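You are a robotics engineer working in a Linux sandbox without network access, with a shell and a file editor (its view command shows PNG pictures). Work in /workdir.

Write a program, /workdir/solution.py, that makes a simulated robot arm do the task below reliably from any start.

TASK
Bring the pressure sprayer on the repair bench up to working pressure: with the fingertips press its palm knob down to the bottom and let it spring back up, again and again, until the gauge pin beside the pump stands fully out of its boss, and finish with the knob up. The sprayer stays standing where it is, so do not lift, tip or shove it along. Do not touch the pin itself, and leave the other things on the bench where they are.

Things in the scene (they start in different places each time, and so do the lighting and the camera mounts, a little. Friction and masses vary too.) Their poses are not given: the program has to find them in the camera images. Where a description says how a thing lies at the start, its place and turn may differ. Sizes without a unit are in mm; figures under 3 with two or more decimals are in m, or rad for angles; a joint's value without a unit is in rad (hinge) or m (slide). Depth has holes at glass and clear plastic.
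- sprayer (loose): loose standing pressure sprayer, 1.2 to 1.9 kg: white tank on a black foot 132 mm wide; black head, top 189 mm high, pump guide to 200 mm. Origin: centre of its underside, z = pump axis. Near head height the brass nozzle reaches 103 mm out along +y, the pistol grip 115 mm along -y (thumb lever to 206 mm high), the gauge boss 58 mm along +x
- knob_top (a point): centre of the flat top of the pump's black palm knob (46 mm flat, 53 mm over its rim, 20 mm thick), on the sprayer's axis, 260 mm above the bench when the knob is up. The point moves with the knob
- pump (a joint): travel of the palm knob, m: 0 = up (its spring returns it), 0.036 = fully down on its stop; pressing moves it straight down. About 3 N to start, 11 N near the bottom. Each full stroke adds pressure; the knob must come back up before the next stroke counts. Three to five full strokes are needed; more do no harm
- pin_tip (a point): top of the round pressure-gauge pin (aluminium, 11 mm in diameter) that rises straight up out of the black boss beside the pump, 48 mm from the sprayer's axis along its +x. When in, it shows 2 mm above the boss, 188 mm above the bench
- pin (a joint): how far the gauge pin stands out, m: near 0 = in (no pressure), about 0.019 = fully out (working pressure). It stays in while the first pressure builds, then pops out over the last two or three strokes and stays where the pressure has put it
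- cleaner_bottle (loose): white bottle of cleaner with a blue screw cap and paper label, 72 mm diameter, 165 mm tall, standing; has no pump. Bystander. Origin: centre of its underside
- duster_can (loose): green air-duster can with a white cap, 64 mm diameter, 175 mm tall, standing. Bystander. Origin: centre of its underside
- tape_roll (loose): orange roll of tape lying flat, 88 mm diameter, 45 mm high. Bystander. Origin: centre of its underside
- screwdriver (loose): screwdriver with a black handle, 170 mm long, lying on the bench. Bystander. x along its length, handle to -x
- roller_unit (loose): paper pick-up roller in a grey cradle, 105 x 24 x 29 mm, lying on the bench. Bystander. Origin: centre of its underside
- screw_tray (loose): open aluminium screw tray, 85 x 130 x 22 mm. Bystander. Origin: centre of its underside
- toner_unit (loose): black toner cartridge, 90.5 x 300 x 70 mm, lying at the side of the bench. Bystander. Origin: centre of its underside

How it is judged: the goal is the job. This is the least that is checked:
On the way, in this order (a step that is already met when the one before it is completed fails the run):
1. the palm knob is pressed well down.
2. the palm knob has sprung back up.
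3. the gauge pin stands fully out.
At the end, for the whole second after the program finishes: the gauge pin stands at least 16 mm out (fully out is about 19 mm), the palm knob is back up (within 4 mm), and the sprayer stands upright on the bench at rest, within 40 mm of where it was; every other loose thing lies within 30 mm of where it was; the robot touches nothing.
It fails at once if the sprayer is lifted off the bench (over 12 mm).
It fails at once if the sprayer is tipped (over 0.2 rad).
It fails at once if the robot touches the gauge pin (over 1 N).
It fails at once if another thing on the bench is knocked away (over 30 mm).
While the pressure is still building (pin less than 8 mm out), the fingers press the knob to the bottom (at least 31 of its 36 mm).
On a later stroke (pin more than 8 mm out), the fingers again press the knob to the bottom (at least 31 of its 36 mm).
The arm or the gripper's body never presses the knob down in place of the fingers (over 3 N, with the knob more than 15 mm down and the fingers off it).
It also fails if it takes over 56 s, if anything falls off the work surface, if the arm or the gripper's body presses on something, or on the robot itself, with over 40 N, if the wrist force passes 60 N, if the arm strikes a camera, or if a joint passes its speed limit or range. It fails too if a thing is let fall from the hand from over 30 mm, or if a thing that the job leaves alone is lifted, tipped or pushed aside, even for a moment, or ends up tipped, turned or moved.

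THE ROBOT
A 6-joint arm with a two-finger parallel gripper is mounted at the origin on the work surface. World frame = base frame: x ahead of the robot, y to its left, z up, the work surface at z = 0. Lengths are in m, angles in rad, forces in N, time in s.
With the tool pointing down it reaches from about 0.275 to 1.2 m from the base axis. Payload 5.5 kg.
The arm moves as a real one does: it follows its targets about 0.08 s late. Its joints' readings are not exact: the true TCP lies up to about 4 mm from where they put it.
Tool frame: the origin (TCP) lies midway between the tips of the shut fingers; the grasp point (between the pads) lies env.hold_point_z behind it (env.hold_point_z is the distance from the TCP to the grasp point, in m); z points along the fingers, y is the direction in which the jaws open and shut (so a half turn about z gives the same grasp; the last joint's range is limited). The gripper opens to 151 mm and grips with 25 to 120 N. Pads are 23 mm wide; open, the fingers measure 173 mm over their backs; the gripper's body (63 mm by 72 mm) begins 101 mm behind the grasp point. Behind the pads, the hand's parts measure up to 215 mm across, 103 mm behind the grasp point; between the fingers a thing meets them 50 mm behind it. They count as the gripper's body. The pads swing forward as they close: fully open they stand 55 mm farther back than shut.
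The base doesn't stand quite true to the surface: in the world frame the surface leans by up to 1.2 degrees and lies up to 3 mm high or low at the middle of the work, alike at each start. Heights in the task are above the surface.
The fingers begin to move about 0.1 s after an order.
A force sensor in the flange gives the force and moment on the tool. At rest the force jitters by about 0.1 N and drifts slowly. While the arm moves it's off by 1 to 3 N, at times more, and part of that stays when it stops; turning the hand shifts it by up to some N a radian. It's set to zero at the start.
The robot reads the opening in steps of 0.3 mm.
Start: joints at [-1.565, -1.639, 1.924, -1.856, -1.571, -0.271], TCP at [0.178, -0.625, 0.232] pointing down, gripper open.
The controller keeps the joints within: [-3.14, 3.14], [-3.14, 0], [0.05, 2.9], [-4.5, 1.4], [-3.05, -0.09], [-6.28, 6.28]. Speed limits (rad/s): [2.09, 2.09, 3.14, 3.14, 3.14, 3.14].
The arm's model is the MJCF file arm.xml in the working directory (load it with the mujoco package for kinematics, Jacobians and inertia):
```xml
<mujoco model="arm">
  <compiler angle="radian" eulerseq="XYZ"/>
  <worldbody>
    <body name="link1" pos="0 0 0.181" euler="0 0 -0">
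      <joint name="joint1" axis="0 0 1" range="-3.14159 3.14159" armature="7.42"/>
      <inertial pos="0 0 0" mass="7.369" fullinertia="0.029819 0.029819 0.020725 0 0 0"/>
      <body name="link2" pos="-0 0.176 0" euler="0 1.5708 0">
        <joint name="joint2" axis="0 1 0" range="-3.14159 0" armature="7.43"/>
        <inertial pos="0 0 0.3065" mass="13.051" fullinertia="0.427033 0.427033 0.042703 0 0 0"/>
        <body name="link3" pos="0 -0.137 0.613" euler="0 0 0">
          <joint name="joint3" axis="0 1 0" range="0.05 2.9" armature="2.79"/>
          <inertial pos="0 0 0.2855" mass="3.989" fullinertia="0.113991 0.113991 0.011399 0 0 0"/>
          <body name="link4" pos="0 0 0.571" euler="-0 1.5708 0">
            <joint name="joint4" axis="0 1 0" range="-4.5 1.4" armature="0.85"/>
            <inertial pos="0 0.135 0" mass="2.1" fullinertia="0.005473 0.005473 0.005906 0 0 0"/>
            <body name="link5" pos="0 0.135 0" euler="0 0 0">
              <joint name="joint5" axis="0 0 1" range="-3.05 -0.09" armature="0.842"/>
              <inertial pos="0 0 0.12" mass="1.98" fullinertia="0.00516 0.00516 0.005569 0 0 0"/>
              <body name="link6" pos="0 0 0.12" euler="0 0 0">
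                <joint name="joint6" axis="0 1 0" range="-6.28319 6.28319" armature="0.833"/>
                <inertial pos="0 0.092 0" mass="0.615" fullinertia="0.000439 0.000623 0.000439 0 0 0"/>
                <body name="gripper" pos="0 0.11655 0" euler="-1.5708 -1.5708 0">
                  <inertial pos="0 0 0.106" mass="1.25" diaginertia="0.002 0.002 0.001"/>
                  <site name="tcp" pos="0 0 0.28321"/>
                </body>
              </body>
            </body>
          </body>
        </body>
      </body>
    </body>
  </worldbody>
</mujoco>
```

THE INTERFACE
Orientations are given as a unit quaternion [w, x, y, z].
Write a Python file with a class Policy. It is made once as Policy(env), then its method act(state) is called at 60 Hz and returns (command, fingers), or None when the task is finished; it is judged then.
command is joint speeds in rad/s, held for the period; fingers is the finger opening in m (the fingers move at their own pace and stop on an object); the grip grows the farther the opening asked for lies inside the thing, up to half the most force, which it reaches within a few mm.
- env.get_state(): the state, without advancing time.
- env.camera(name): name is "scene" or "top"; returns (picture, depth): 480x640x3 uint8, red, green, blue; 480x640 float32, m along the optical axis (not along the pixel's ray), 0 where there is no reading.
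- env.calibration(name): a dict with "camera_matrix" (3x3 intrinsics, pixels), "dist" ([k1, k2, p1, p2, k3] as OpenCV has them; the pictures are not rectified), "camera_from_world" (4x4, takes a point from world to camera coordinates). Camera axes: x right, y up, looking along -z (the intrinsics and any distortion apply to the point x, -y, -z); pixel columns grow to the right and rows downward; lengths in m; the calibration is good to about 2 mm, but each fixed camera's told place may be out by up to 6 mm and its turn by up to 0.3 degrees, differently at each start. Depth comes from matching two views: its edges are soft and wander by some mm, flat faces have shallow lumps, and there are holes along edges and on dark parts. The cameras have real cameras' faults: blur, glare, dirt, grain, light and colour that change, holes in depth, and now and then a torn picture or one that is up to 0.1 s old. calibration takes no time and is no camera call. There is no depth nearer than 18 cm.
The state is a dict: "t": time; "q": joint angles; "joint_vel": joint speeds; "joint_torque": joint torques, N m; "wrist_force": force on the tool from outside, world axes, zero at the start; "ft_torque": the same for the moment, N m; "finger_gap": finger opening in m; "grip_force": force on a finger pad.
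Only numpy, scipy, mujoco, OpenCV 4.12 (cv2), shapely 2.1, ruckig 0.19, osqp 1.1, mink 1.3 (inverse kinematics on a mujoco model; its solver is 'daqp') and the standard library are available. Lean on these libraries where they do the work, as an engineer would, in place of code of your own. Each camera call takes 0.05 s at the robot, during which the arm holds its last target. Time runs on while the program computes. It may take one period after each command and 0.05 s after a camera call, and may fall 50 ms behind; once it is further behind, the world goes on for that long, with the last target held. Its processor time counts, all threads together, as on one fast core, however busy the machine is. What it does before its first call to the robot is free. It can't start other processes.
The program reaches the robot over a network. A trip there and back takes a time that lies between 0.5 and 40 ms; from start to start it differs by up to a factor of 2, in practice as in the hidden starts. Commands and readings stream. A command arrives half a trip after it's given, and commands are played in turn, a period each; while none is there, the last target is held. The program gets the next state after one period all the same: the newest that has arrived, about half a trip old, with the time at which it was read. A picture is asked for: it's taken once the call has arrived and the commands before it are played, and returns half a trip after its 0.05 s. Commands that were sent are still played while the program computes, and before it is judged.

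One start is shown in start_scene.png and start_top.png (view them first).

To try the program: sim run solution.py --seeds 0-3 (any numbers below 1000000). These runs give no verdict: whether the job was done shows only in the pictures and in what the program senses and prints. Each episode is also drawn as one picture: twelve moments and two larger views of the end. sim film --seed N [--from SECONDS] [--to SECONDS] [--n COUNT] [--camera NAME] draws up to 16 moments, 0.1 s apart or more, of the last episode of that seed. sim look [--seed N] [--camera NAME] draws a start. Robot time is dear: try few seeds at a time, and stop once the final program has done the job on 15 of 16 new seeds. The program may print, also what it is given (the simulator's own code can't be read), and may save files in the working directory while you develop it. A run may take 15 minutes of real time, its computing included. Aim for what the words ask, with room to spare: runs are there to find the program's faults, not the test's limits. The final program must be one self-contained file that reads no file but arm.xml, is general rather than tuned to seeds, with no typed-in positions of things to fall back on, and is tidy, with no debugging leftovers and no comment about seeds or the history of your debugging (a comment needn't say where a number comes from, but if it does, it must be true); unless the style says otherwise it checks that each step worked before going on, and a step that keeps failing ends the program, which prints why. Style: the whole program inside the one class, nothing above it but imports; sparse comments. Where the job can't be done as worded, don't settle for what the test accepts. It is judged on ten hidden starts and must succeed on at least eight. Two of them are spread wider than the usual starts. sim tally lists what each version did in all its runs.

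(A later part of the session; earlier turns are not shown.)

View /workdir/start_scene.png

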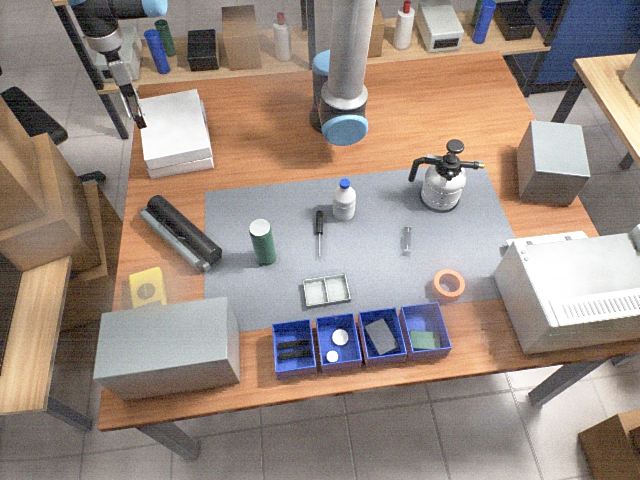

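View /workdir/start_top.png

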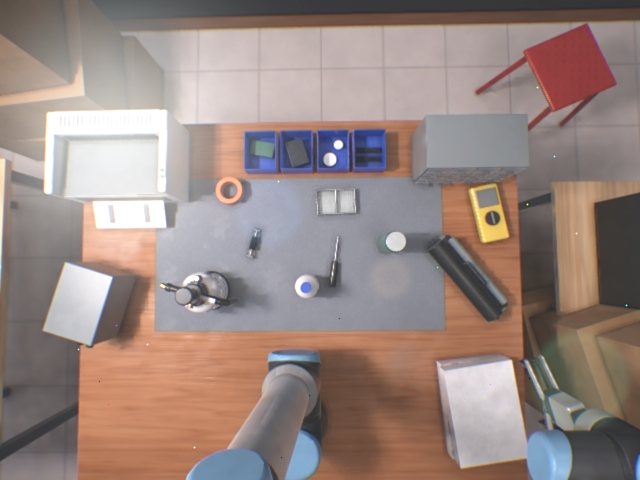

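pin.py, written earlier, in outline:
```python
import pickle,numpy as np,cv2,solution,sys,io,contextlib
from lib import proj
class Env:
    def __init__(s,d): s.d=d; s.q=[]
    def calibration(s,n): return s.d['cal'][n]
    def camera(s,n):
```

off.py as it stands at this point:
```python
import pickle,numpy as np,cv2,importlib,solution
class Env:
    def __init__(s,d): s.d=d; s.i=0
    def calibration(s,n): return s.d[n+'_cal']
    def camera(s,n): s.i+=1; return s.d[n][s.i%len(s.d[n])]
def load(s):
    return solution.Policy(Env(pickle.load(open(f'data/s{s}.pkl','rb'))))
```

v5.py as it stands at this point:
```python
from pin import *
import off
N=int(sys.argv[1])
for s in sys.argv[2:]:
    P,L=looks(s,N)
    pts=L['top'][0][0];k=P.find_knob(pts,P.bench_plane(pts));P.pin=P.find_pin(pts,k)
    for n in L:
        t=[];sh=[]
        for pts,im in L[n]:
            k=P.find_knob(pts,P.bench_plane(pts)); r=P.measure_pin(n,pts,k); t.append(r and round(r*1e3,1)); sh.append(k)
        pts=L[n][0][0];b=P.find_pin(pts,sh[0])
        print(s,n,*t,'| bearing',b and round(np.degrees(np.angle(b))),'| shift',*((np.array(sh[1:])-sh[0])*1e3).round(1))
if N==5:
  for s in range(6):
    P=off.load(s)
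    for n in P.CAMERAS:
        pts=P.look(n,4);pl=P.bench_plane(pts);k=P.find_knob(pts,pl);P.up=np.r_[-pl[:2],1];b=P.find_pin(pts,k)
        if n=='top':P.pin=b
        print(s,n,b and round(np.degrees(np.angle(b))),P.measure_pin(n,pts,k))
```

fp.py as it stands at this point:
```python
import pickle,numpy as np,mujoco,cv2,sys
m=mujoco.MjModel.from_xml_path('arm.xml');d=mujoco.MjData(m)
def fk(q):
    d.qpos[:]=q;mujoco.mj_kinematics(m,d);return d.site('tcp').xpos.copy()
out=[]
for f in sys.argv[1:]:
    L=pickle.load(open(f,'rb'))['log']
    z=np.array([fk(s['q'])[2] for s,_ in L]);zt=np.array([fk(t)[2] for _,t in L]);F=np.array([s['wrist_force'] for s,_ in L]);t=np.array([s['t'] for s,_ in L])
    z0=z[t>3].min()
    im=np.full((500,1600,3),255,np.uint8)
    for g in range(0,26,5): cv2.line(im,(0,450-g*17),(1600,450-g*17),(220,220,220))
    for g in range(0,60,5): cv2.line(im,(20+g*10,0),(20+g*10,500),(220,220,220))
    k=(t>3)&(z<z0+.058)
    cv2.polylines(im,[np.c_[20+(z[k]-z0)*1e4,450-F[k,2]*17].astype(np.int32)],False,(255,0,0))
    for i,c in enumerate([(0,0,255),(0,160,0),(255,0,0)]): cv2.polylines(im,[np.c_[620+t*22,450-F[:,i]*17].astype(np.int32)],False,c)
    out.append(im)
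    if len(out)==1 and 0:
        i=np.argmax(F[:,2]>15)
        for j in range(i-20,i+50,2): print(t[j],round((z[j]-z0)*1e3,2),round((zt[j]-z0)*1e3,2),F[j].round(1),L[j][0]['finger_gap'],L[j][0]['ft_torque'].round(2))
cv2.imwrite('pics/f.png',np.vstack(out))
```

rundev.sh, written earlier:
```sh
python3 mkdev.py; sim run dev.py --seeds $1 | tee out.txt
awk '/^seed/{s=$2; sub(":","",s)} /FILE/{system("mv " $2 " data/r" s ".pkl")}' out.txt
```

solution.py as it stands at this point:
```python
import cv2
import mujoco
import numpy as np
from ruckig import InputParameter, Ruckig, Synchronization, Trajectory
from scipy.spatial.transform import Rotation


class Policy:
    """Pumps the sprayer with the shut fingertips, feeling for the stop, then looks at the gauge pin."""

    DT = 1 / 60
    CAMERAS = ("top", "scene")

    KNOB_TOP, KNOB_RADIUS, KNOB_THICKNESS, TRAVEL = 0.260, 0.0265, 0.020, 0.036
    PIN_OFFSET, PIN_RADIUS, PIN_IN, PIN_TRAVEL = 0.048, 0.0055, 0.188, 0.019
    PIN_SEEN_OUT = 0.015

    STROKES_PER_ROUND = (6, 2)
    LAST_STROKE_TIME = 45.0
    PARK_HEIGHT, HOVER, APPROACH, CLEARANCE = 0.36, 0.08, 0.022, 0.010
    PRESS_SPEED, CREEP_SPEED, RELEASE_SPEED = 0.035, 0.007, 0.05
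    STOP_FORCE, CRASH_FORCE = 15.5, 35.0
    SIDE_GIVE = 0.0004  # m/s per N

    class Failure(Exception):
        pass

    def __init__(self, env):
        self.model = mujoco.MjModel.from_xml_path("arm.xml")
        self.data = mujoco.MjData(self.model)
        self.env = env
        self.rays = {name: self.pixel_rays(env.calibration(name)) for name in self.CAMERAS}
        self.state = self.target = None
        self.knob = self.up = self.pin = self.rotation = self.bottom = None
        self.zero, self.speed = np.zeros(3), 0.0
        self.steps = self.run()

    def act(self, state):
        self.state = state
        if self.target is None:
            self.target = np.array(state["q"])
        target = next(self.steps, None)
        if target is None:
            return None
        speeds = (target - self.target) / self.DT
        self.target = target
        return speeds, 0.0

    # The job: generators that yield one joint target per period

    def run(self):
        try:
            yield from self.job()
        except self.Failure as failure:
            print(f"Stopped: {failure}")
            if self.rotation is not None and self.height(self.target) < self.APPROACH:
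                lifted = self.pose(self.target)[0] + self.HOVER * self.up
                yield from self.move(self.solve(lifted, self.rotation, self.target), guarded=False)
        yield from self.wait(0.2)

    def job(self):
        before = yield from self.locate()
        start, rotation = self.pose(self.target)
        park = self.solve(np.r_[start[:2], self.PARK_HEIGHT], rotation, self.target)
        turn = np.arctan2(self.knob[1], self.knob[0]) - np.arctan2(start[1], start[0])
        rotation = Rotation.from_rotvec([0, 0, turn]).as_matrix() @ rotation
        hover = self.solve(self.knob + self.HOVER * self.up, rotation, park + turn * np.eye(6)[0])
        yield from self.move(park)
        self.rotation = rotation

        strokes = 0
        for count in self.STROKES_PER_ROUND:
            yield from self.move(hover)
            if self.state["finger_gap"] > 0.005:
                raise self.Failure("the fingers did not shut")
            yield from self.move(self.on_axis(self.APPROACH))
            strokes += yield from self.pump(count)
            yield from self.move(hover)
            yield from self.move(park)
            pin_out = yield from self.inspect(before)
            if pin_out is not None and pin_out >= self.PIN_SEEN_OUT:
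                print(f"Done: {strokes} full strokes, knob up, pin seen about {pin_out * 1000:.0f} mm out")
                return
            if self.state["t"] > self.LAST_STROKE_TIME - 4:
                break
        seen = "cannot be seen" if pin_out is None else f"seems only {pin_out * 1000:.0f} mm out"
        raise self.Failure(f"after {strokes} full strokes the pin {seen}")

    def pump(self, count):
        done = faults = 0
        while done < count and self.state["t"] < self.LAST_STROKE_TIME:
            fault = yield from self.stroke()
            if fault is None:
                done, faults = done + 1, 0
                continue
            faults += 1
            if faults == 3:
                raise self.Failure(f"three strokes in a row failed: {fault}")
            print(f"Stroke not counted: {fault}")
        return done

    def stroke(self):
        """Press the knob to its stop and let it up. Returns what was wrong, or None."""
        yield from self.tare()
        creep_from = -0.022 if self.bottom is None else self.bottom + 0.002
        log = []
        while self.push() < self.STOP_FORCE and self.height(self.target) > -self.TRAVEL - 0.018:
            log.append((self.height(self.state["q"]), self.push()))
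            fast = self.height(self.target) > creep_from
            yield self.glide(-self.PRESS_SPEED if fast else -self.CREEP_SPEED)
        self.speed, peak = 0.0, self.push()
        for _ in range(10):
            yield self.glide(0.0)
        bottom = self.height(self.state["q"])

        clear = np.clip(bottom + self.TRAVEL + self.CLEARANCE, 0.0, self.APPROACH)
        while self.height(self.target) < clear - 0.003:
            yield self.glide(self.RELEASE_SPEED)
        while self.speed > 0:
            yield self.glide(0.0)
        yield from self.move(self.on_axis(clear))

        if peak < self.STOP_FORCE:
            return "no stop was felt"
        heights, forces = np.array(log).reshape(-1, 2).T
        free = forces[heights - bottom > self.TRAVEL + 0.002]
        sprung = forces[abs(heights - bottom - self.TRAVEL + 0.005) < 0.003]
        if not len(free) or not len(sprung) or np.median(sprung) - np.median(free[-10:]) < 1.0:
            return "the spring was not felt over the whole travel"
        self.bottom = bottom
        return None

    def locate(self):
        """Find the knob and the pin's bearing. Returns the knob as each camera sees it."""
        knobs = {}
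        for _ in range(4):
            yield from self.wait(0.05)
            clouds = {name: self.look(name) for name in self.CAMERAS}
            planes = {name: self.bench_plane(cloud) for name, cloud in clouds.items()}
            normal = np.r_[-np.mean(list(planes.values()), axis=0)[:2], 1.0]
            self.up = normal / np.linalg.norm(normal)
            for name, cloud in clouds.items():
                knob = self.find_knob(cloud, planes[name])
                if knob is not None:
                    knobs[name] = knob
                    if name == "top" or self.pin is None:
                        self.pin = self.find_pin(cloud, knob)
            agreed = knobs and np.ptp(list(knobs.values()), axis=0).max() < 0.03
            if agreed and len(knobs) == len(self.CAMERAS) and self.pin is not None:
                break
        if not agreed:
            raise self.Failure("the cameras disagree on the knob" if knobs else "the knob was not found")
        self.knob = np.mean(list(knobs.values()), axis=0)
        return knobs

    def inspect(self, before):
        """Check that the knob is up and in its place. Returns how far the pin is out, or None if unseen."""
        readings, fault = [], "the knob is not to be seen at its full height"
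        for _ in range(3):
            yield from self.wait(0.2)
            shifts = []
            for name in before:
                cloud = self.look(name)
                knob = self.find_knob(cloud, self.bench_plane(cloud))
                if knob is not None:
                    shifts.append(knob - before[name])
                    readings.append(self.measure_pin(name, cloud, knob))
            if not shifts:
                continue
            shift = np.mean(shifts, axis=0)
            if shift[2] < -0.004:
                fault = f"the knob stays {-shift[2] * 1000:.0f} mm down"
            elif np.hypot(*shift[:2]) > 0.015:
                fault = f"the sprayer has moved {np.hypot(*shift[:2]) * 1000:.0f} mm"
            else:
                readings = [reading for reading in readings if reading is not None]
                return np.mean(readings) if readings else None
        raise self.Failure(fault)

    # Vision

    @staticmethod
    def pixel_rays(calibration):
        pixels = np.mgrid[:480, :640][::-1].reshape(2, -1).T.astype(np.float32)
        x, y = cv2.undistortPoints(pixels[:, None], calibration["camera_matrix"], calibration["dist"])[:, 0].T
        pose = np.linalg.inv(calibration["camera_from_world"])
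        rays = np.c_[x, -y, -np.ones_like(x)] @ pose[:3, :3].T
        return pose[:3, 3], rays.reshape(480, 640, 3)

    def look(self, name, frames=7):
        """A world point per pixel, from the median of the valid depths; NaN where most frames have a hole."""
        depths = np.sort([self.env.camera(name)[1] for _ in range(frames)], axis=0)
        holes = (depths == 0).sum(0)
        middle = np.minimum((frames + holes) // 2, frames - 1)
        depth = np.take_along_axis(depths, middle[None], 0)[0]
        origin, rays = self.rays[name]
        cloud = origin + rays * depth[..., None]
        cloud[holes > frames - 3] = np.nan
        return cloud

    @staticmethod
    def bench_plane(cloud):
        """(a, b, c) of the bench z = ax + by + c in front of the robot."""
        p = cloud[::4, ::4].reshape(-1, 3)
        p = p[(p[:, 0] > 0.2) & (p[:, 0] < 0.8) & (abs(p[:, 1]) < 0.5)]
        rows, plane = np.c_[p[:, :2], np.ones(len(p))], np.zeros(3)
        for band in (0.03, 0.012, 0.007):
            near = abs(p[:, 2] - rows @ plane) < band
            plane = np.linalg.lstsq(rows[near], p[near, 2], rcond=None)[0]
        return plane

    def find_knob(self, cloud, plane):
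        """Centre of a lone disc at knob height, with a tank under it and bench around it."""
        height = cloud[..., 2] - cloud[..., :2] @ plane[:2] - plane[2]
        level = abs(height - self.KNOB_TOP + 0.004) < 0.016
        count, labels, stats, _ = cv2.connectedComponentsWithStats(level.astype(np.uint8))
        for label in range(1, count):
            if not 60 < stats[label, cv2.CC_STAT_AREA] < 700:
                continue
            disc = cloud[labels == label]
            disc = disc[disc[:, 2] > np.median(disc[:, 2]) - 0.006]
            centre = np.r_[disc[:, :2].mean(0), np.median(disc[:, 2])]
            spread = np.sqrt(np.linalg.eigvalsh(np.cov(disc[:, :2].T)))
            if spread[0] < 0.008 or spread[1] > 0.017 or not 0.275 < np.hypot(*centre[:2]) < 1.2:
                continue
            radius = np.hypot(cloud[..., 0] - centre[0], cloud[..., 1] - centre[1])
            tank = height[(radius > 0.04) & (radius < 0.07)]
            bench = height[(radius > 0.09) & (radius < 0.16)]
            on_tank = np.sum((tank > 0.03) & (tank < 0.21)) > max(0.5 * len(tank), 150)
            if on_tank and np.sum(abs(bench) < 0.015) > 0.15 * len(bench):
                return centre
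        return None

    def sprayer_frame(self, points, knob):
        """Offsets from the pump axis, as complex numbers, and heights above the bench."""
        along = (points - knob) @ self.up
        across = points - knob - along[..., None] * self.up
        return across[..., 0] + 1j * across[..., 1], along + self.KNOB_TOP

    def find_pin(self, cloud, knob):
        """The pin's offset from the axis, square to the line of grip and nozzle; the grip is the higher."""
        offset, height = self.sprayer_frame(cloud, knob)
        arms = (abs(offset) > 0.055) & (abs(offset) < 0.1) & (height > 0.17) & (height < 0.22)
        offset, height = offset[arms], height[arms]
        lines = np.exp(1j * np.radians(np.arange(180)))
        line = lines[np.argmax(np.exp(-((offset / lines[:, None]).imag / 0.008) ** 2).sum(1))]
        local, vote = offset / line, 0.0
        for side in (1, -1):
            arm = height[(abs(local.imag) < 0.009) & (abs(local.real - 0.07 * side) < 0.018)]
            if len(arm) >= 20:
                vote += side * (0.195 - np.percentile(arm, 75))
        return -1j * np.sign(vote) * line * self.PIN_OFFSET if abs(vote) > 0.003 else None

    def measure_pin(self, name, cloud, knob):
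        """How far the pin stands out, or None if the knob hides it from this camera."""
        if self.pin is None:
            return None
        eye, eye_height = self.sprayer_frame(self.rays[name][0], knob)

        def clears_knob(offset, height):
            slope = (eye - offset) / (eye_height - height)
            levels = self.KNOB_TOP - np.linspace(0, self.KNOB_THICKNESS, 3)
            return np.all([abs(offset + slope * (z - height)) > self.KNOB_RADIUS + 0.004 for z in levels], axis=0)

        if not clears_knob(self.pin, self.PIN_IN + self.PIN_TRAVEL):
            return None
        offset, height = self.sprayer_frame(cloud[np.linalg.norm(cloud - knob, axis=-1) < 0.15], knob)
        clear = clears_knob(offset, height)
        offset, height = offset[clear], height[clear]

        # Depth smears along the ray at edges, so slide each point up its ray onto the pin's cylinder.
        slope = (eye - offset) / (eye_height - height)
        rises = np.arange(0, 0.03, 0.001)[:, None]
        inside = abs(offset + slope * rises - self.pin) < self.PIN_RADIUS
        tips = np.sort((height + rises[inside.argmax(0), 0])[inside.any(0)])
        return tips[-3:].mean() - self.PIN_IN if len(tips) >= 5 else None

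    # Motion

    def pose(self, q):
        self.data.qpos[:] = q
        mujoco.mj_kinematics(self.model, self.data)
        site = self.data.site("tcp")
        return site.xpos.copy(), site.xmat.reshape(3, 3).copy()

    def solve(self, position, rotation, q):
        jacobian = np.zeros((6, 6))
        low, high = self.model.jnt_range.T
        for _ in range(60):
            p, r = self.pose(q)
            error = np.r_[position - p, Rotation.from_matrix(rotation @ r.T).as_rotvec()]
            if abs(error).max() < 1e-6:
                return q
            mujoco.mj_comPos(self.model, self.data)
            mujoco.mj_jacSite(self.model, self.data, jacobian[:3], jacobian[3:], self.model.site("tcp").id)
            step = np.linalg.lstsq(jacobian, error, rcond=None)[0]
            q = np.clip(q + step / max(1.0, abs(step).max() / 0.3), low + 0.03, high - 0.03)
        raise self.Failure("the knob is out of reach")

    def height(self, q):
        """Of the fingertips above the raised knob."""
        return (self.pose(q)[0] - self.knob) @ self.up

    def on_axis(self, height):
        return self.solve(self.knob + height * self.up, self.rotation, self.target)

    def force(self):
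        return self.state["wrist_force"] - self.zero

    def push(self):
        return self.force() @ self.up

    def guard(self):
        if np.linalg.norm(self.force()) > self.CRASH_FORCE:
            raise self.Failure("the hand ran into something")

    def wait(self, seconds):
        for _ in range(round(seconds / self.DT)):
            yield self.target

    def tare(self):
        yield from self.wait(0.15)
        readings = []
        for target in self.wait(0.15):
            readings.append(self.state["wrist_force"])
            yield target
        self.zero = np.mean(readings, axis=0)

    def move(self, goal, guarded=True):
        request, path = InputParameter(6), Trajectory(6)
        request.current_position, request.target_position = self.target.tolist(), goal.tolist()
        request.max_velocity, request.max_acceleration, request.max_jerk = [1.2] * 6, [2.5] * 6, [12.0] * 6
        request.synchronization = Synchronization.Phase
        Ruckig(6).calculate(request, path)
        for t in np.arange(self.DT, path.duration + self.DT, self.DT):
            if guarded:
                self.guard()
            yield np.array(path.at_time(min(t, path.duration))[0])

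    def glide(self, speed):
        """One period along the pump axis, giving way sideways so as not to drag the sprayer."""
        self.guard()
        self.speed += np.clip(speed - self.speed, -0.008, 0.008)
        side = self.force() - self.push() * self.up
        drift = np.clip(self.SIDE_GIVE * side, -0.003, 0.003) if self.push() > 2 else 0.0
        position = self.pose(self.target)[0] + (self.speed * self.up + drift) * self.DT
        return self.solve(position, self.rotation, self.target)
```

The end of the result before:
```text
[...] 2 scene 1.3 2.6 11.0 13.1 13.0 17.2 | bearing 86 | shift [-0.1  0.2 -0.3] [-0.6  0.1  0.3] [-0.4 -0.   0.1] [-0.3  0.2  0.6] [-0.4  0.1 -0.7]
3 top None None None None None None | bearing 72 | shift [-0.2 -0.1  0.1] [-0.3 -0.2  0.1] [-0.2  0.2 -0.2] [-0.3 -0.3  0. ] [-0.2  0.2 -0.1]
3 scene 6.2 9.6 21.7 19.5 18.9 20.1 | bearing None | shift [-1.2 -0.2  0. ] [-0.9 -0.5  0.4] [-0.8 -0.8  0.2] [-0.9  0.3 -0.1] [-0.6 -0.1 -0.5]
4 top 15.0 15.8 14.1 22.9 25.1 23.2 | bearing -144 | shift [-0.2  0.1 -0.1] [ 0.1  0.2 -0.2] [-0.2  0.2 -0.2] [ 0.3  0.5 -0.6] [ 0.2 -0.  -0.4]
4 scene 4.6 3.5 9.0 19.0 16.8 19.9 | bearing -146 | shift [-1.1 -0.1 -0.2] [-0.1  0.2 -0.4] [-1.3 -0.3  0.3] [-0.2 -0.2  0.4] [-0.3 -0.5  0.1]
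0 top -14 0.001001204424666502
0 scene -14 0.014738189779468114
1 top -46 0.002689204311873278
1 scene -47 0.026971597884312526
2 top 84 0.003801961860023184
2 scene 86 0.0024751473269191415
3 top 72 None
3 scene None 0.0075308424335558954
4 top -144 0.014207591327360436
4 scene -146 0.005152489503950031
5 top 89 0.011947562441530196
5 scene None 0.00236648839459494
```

```bash
cd /workdir; cat > v6.py <<'E'
from pin import *
import off
cases=[]
for s in range(6):
    P=off.load(s)
    for n in P.CAMERAS:
        pts=P.look(n,4);pl=P.bench_plane(pts);k=P.find_knob(pts,pl);P.up=np.r_[-pl[:2],1]
        if n=='top':P.pin=P.find_pin(pts,k)
        cases.append((f's{s}',n,P,[(pts,k)]))
for s in '234':
    P,L=looks(s,5)
    pts=L['top'][0][0];k=P.find_knob(pts,P.bench_plane(pts));P.pin=P.find_pin(pts,k)
    for n in L: cases.append((f'r{s}',n,P,[(p,P.find_knob(p,P.bench_plane(p))) for p,_ in L[n]]))
def meas(self,name,cloud,knob,R,S,K):
    eye, eye_height = self.sprayer_frame(self.rays[name][0], knob)
    if self.measure_pin(name,cloud,knob) is None: return np.nan
    offset, height = self.sprayer_frame(cloud[np.linalg.norm(cloud - knob, axis=-1) < 0.15], knob)
    slope = (eye - offset) / (eye_height - height)
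    c=np.all([abs(offset + slope * (z - height)) > .0305 for z in (.26,.25,.24)], axis=0)
    offset,height,slope=offset[c],height[c],slope[c]
    rises = np.linspace(0, S*abs(slope).mean(), 12)[:, None]
    inside = abs(offset + slope * rises - self.pin) < R
    tips = np.sort((height + rises[inside.argmax(0), 0])[inside.any(0)])
    return (tips[-K:].mean() - self.PIN_IN)*1e3
for v in [(.009,0,2),(.007,.01,2),(.007,.015,2),(.006,.012,3),(.008,.012,2)]:
    print(v)
    for n in('top','scene'):
        print(' ',n,' | '.join(t+' '+' '.join('%.0f'%meas(P,n,p,k,*v) for p,k in L) for t,m,P,L in cases if m==n))
E
python3 v6.py
```

```text
(0.009, 0, 2)
  top s0 1 | s1 5 | s2 2 | s3 nan | s4 3 | s5 0 | r2 -0 1 9 16 15 18 | r3 nan nan nan nan nan nan | r4 -0 2 6 18 18 18
  scene s0 -0 | s1 1 | s2 3 | s3 6 | s4 -0 | s5 -0 | r2 1 3 8 11 11 15 | r3 4 6 14 9 14 14 | r4 -0 -2 3 13 12 15
(0.007, 0.01, 2)
  top s0 1 | s1 5 | s2 2 | s3 nan | s4 3 | s5 0 | r2 -0 1 9 16 15 18 | r3 nan nan nan nan nan nan | r4 -0 2 6 18 18 18
  scene s0 1 | s1 2 | s2 3 | s3 6 | s4 1 | s5 -0 | r2 1 3 8 12 12 15 | r3 4 6 16 18 16 14 | r4 1 -1 3 13 13 15
(0.007, 0.015, 2)
  top s0 1 | s1 5 | s2 2 | s3 nan | s4 3 | s5 0 | r2 -0 1 9 16 15 18 | r3 nan nan nan nan nan nan | r4 -0 2 6 18 18 18
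  scene s0 4 | s1 8 | s2 4 | s3 6 | s4 4 | s5 -0 | r2 1 3 8 12 12 15 | r3 5 6 16 19 18 17 | r4 1 -1 3 13 14 16
(0.006, 0.012, 3)
  top s0 0 | s1 4 | s2 1 | s3 nan | s4 2 | s5 -0 | r2 -0 0 9 15 15 17 | r3 nan nan nan nan nan nan | r4 0 1 6 17 18 17
  scene s0 2 | s1 5 | s2 2 | s3 6 | s4 1 | s5 -0 | r2 1 3 9 13 12 15 | r3 4 6 15 18 17 13 | r4 1 -0 3 14 14 15
(0.008, 0.012, 2)
  top s0 1 | s1 5 | s2 2 | s3 nan | s4 3 | s5 0 | r2 -0 1 9 16 15 18 | r3 nan nan nan nan nan nan | r4 -0 2 6 18 18 18
  scene s0 3 | s1 5 | s2 3 | s3 6 | s4 1 | s5 -0 | r2 1 3 8 11 11 15 | r3 4 6 15 17 17 16 | r4 0 -2 3 13 13 16
```

```bash
cd /workdir; python3 - <<'E'
s=open('solution.py').read()
s=s.replace("""        # Depth smears along the ray at edges, so slide each point up its ray onto the pin's cylinder.
""","""        # Depth smears away from the camera at edges, so a point may slide a little up its ray onto the pin.
""")
s=s.replace("rises = np.arange(0, 0.03, 0.001)[:, None]","rises = np.linspace(0, 0.012 * abs(slope).mean(), 12)[:, None]")
s=s.replace("- self.pin) < self.PIN_RADIUS\n","- self.pin) < self.PIN_RADIUS + 0.0015\n").replace("tips[-3:]","tips[-2:]")
s=s.replace("    PIN_SEEN_OUT = 0.015\n","    PIN_SEEN_OUT = 0.011  # soft depth edges make the thin pin read several mm short\n")
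s=s.replace("    STROKES_PER_ROUND = (6, 2)\n","    STROKES_PER_ROUND = (6, 2)  # five at most are needed, and more do no harm\n")
s=s.replace("pin seen about {pin_out * 1000:.0f} mm out","pin out (depth reads {pin_out * 1000:.0f} mm)")
open('solution.py','w').write(s)
E
bash rundev.sh 10-13
```

```text
seed 10: ran (29.62 s, 0.05 s of it while the program computed)
  peaks (forces smoothed over 0.04 s; joint_speed as a share of its limit): {'wrist_N': 20.62, 'joint_speed': 0.55}
  printed:
    Done: 6 full strokes, knob up, pin out (depth reads 14 mm)
    FILE /workdir/data/run_18950206.pkl
seed 11: ran (31.78 s, 0.06 s of it while the program computed)
  peaks (forces smoothed over 0.04 s; joint_speed as a share of its limit): {'wrist_N': 20.06, 'joint_speed': 0.57}
  printed:
    Done: 6 full strokes, knob up, pin out (depth reads 15 mm)
    FILE /workdir/data/run_18954875.pkl
seed 12: ran (29.57 s, 0.05 s of it while the program computed)
  peaks (forces smoothed over 0.04 s; joint_speed as a share of its limit): {'wrist_N': 20.07, 'joint_speed': 0.57}
  printed:
    Done: 6 full strokes, knob up, pin out (depth reads 17 mm)
    FILE /workdir/data/run_18946978.pkl
seed 13: ran (30.62 s)
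  peaks (forces smoothed over 0.04 s; joint_speed as a share of its limit): {'wrist_N': 20.32, 'joint_speed': 0.57}
  printed:
    Done: 6 full strokes, knob up, pin out (depth reads 16 mm)
    FILE /workdir/data/run_18956944.pkl
seed 10 drawn, picture: /workdir/pics/film_15_10.png
seed 11 drawn, picture: /workdir/pics/film_15_11.png
seed 12 drawn, picture: /workdir/pics/film_15_12.png
seed 13 drawn, picture: /workdir/pics/film_15_13.png
4 run
```

```bash
cd /workdir; python3 v5.py 7 10 11 12 13; python3 fp.py data/r1[0-3].pkl
cat > marg.py <<'E'
import pickle,numpy as np,mujoco,sys
m=mujoco.MjModel.from_xml_path('arm.xml');d=mujoco.MjData(m)
def fk(q):
    d.qpos[:]=q;mujoco.mj_kinematics(m,d);return d.site('tcp').xpos.copy()
for s in sys.argv[1:]:
    D=pickle.load(open(f'data/r{s}.pkl','rb'));L=D['log']
    h=np.array([(fk(x['q'])-D['knob'])@D['up'] for x,_ in L]);F=np.array([x['wrist_force'] for x,_ in L]);T=np.array([x['ft_torque'] for x,_ in L]);t=np.array([x['t'] for x,_ in L])
    h[t<3]=1;b=h.min();low=np.flatnonzero(h<b+.0005);st=low[np.r_[True,np.diff(low)>30]];o=[];mid=[];lat=[]
    for i in st:
        j=i
        while h[j]<b+.044 and j>i-330: j-=1
        hh=h[j:i]-b;f=F[j:i,2]
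        o.append(np.median(f[abs(hh-.031)<.003])-np.median(f[hh>.038][-10:]))
        mid.append(np.median(f[abs(hh-.007)<.003])-np.median(f[hh>.038][-10:]))
        lat.append(np.linalg.norm((F[j:i+60]-F[j-10:j].mean(0))[:,:2],axis=1).max())
    print(s,'knob',D['knob'].round(3),'bottom %.1f'%(b*1e3),'step',np.round(o,1),'late force',np.round(mid,1),'side %.1f'%max(lat))
E
python3 marg.py 2 3 4 10 11 12 13
```

View /workdir/pics/film_15_11.png

```text
10 top 0.4 16.7 | bearing 60 | shift [-0.1 -0.3 -0.9]
10 scene -1.0 11.1 | bearing 60 | shift [0.9 0.3 0.1]
11 top None None | bearing 69 | shift [-0.   0.  -0.4]
11 scene 1.0 15.4 | bearing None | shift [ 0.2  0.5 -0.8]
12 top 0.4 14.8 | bearing -31 | shift [ 0.  -0.2 -0.1]
12 scene 6.1 18.5 | bearing -29 | shift [-0.1  0.2  0.3]
13 top 1.0 17.8 | bearing 62 | shift [ 0.  -0.4 -0.3]
13 scene -1.3 14.8 | bearing 63 | shift [ 0.2 -0.6  0. ]
2 knob [0.609 0.002 0.265] bottom -41.7 step [3.6 3.1 4.1 3.5 4.2 4.3] late force [10.1  9.7  9.6 10.2  7.7  7.1] side 6.3
3 knob [0.544 0.311 0.262] bottom -37.7 step [6.4 3.4 3.3 3.3 3.3 3.6] late force [10.  10.1  9.5  7.   6.8  7.1] side 6.5
4 knob [0.681 0.061 0.262] bottom -40.5 step [3.5 3.6 3.5 3.8 2.9 4.5] late force [9.6 9.6 9.6 9.8 6.6 7.6] side 6.3
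10 knob [ 0.456 -0.205  0.26 ] bottom -34.3 step [3.8 3.1 3.4 4.5 4.2 3.1] late force [ 9.5  9.9  9.6 11.   7.2  7.4] side 5.7
11 knob [0.526 0.388 0.26 ] bottom -35.5 step [6.1 3.2 3.5 3.4 3.8 4.1] late force [ 9.9  9.5 10.2 10.7 10.5  7.5] side 5.8
12 knob [ 0.593 -0.246  0.256] bottom -32.5 step [6.5 4.1 3.9 3.4 3.6 3.5] late force [10.   9.9  9.9 10.2  9.5  7.4] side 6.0
13 knob [ 0.628 -0.247  0.262] bottom -39.4 step [4.9 3.3 3.5 3.9 4.  4.7] late force [ 9.8  9.6  9.5 10.3  7.3  7.8] side 5.4
```

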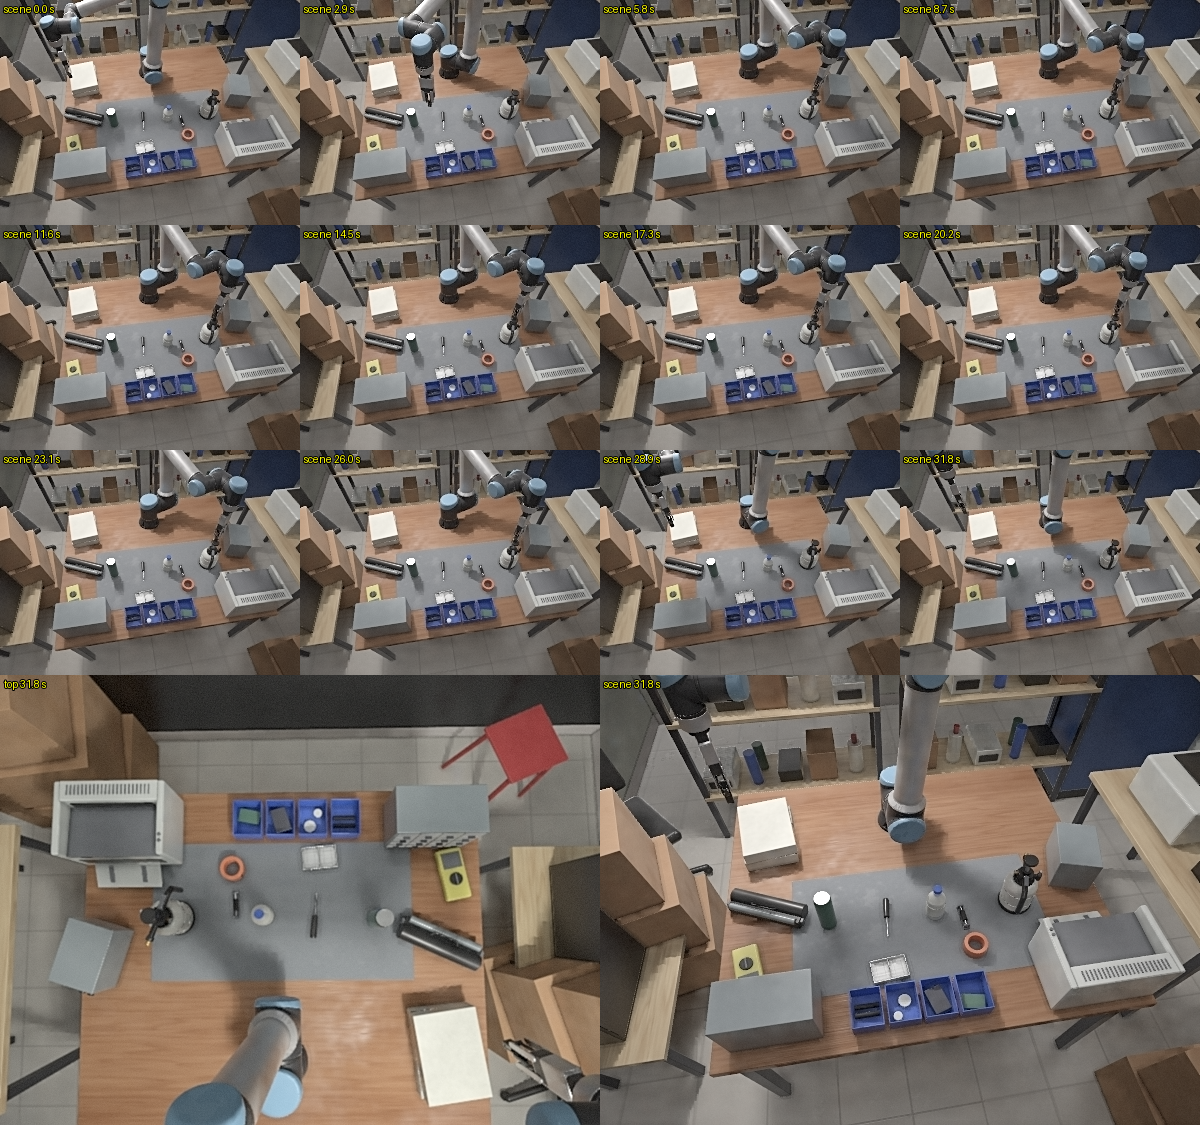

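```bash
cd /workdir; sed -i 's/LAST_STROKE_TIME = 45.0/LAST_STROKE_TIME = 43.0/' solution.py; sim run solution.py --seeds 100-107
```

```text
seed 100: ran (31.77 s, 0.05 s of it while the program computed)
  peaks (forces smoothed over 0.04 s; joint_speed as a share of its limit): {'wrist_N': 20.57, 'joint_speed': 0.57}
  printed:
    Done: 6 full strokes, knob up, pin out (depth reads 18 mm)
seed 101: ran (29.77 s)
  peaks (forces smoothed over 0.04 s; joint_speed as a share of its limit): {'wrist_N': 20.04, 'joint_speed': 0.56}
  printed:
    Done: 6 full strokes, knob up, pin out (depth reads 16 mm)
seed 102: ran (31.56 s, 0.07 s of it while the program computed)
  peaks (forces smoothed over 0.04 s; joint_speed as a share of its limit): {'wrist_N': 19.68, 'joint_speed': 0.57}
  printed:
    Done: 6 full strokes, knob up, pin out (depth reads 17 mm)
seed 103: ran (29.63 s, 0.05 s of it while the program computed)
  peaks (forces smoothed over 0.04 s; joint_speed as a share of its limit): {'wrist_N': 19.88, 'joint_speed': 0.57}
  printed:
    Done: 6 full strokes, knob up, pin out (depth reads 15 mm)
seed 104: ran (30.44 s)
  peaks (forces smoothed over 0.04 s; joint_speed as a share of its limit): {'wrist_N': 19.8, 'joint_speed': 0.57}
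  printed:
    Done: 6 full strokes, knob up, pin out (depth reads 13 mm)
seed 105: ran (31.52 s)
  peaks (forces smoothed over 0.04 s; joint_speed as a share of its limit): {'wrist_N': 20.51, 'joint_speed': 0.57}
  printed:
    Done: 6 full strokes, knob up, pin out (depth reads 18 mm)
seed 106: ran (30.17 s, 0.05 s of it while the program computed)
  peaks (forces smoothed over 0.04 s; joint_speed as a share of its limit): {'wrist_N': 19.87, 'joint_speed': 0.56}
  printed:
    Done: 6 full strokes, knob up, pin out (depth reads 16 mm)
seed 107: ran (29.34 s, 0.05 s of it while the program computed)
  peaks (forces smoothed over 0.04 s; joint_speed as a share of its limit): {'wrist_N': 20.04, 'joint_speed': 0.52}
  printed:
    Done: 6 full strokes, knob up, pin out (depth reads 14 mm)
seed 100 drawn, picture: /workdir/pics/film_23_100.png
seed 101 drawn, picture: /workdir/pics/film_23_101.png
seed 102 drawn, picture: /workdir/pics/film_23_102.png
seed 103 drawn, picture: /workdir/pics/film_23_103.png
seed 104 drawn, picture: /workdir/pics/film_23_104.png
seed 105 drawn, picture: /workdir/pics/film_23_105.png
seed 106 drawn, picture: /workdir/pics/film_23_106.png
seed 107 drawn, picture: /workdir/pics/film_23_107.png
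8 run
```

```bash
cd /workdir; sim run solution.py --seeds 108-115; sim tally
```

```text
seed 108: ran (31.5 s)
  peaks (forces smoothed over 0.04 s; joint_speed as a share of its limit): {'wrist_N': 20.25, 'joint_speed': 0.57}
  printed:
    Done: 6 full strokes, knob up, pin out (depth reads 21 mm)
seed 109: ran (29.72 s)
  peaks (forces smoothed over 0.04 s; joint_speed as a share of its limit): {'wrist_N': 20.43, 'joint_speed': 0.57}
  printed:
    Done: 6 full strokes, knob up, pin out (depth reads 13 mm)
seed 110: ran (28.97 s)
  peaks (forces smoothed over 0.04 s; joint_speed as a share of its limit): {'wrist_N': 19.71, 'joint_speed': 0.57}
  printed:
    Done: 6 full strokes, knob up, pin out (depth reads 14 mm)
seed 111: ran (29.38 s)
  peaks (forces smoothed over 0.04 s; joint_speed as a share of its limit): {'wrist_N': 19.17, 'joint_speed': 0.52}
  printed:
    Done: 6 full strokes, knob up, pin out (depth reads 15 mm)
seed 112: ran (30.53 s)
  peaks (forces smoothed over 0.04 s; joint_speed as a share of its limit): {'wrist_N': 21.05, 'joint_speed': 0.57}
  printed:
    Done: 6 full strokes, knob up, pin out (depth reads 17 mm)
seed 113: ran (29.79 s, 0.05 s of it while the program computed)
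  peaks (forces smoothed over 0.04 s; joint_speed as a share of its limit): {'wrist_N': 19.36, 'joint_speed': 0.53}
  printed:
    Done: 6 full strokes, knob up, pin out (depth reads 13 mm)
seed 114: ran (31.77 s)
  peaks (forces smoothed over 0.04 s; joint_speed as a share of its limit): {'wrist_N': 19.76, 'joint_speed': 0.57}
  printed:
    Done: 6 full strokes, knob up, pin out (depth reads 15 mm)
seed 115: ran (31.04 s, 0.06 s of it while the program computed)
  peaks (forces smoothed over 0.04 s; joint_speed as a share of its limit): {'wrist_N': 20.64, 'joint_speed': 0.57}
  printed:
    Done: 6 full strokes, knob up, pin out (depth reads 14 mm)
seed 108 drawn, picture: /workdir/pics/film_31_108.png
seed 109 drawn, picture: /workdir/pics/film_31_109.png
seed 110 drawn, picture: /workdir/pics/film_31_110.png
seed 111 drawn, picture: /workdir/pics/film_31_111.png
seed 112 drawn, picture: /workdir/pics/film_31_112.png
seed 113 drawn, picture: /workdir/pics/film_31_113.png
seed 114 drawn, picture: /workdir/pics/film_31_114.png
seed 115 drawn, picture: /workdir/pics/film_31_115.png
8 run
version 1, cap.py: 6 runs, on seeds 0-5; peak wrist force 0 N, highest fall 0 mm, largest shift of a thing to be left alone 0 mm
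version 2, dev.py: 2 runs, on seeds 0-1; peak wrist force 23 N, highest fall 0 mm, largest shift of a thing to be left alone 0 mm
version 3, dev.py: 3 runs, on seeds 2-4; peak wrist force 22 N, highest fall 0 mm, largest shift of a thing to be left alone 0 mm
version 4, dev.py: 4 runs, on seeds 10-13; peak wrist force 21 N, highest fall 0 mm, largest shift of a thing to be left alone 0 mm
version 5, solution.py as it stands: 16 runs, on seeds 100-115; peak wrist force 21 N, highest fall 0 mm, largest shift of a thing to be left alone 0 mm
```

```bash
cd /workdir; cat > mont.py <<'E'
import cv2,glob,numpy as np
T=[]
for s in range(100,116):
    im=cv2.imread(glob.glob(f'pics/film_*_{s}.png')[0])
    a=cv2.resize(im[675+125:675+300,600+160:600+490],None,fx=1.5,fy=1.5,interpolation=cv2.INTER_CUBIC)
    cv2.putText(a,str(s),(4,18),0,.6,(0,255,255),2);T.append(a)
cv2.imwrite('pics/m.png',np.vstack([np.hstack(T[i:i+4]) for i in range(0,16,4)]))
E
python3 mont.py; for s in 104 109 113; do sim film --seed $s --from 0 --to 28.5 --n 2 --camera scene; done
```

View /workdir/pics/m.png

```text
picture: /workdir/pics/part_0_104.png
picture: /workdir/pics/part_1_109.png
picture: /workdir/pics/part_2_113.png
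```

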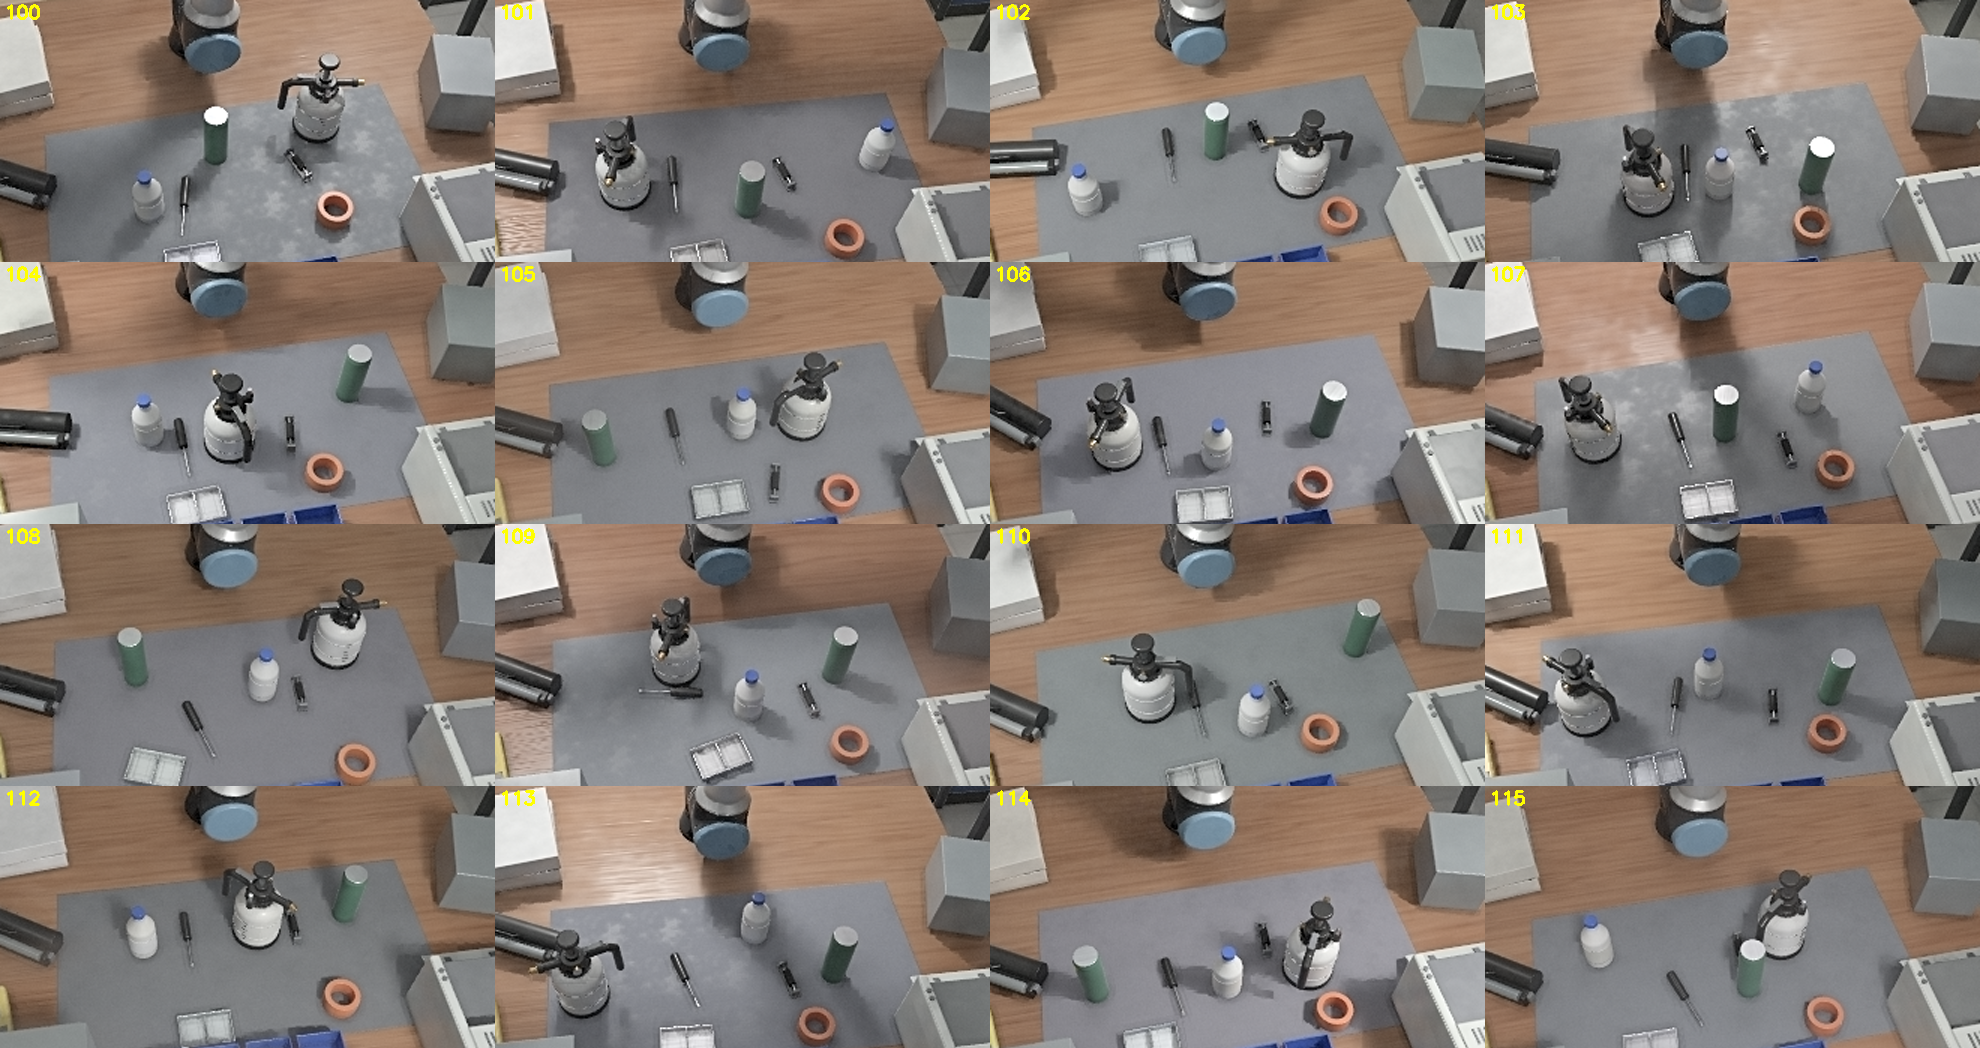

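```bash
cd /workdir; python3 -c "
import cv2,numpy as np
R=[]
for f,(u,v) in (('pics/part_0_104.png',(315,218)),('pics/part_1_109.png',(280,188))):
    im=cv2.imread(f);print(im.shape);w=im.shape[1]//2;k=w/600
    R.append(np.hstack([cv2.resize(im[int((v-35)*k):int((v+35)*k),o+int((u-40)*k):o+int((u+40)*k)],(640,560),interpolation=cv2.INTER_CUBIC) for o in(0,w)]))
cv2.imwrite('pics/m.png',np.vstack(R))"; grep -n "seed\|debug" solution.py; head -12 solution.py
```

View /workdir/pics/m.png

```text
(450, 1200, 3)
(450, 1200, 3)
import cv2
import mujoco
import numpy as np
from ruckig import InputParameter, Ruckig, Synchronization, Trajectory
from scipy.spatial.transform import Rotation


class Policy:
    """Pumps the sprayer with the shut fingertips, feeling for the stop, then looks at the gauge pin."""

    DT = 1 / 60
    CAMERAS = ("top", "scene")
```

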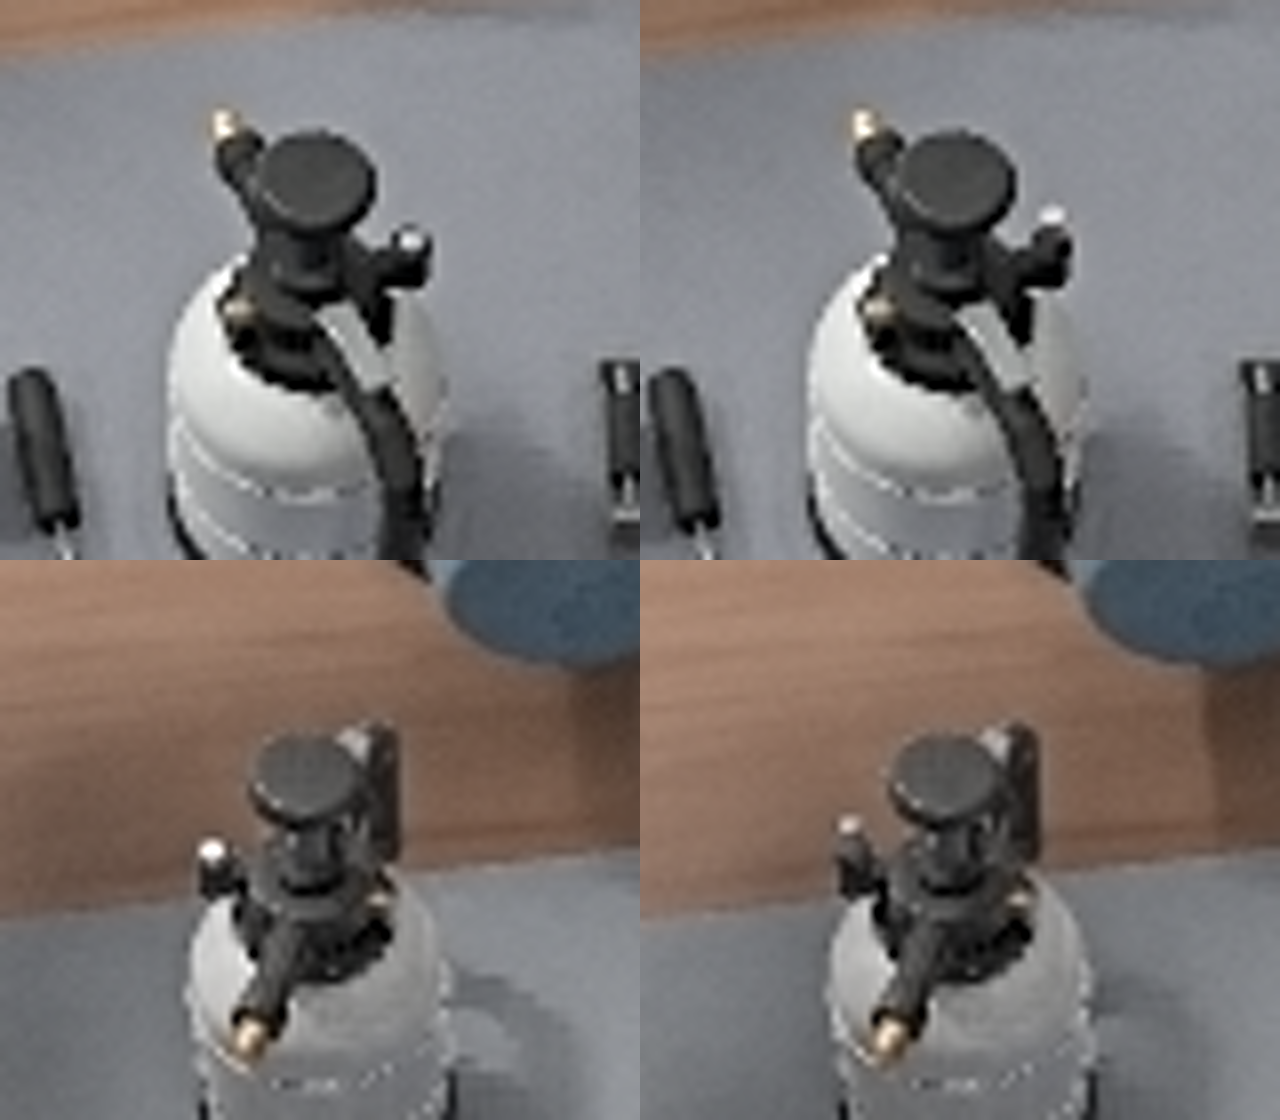

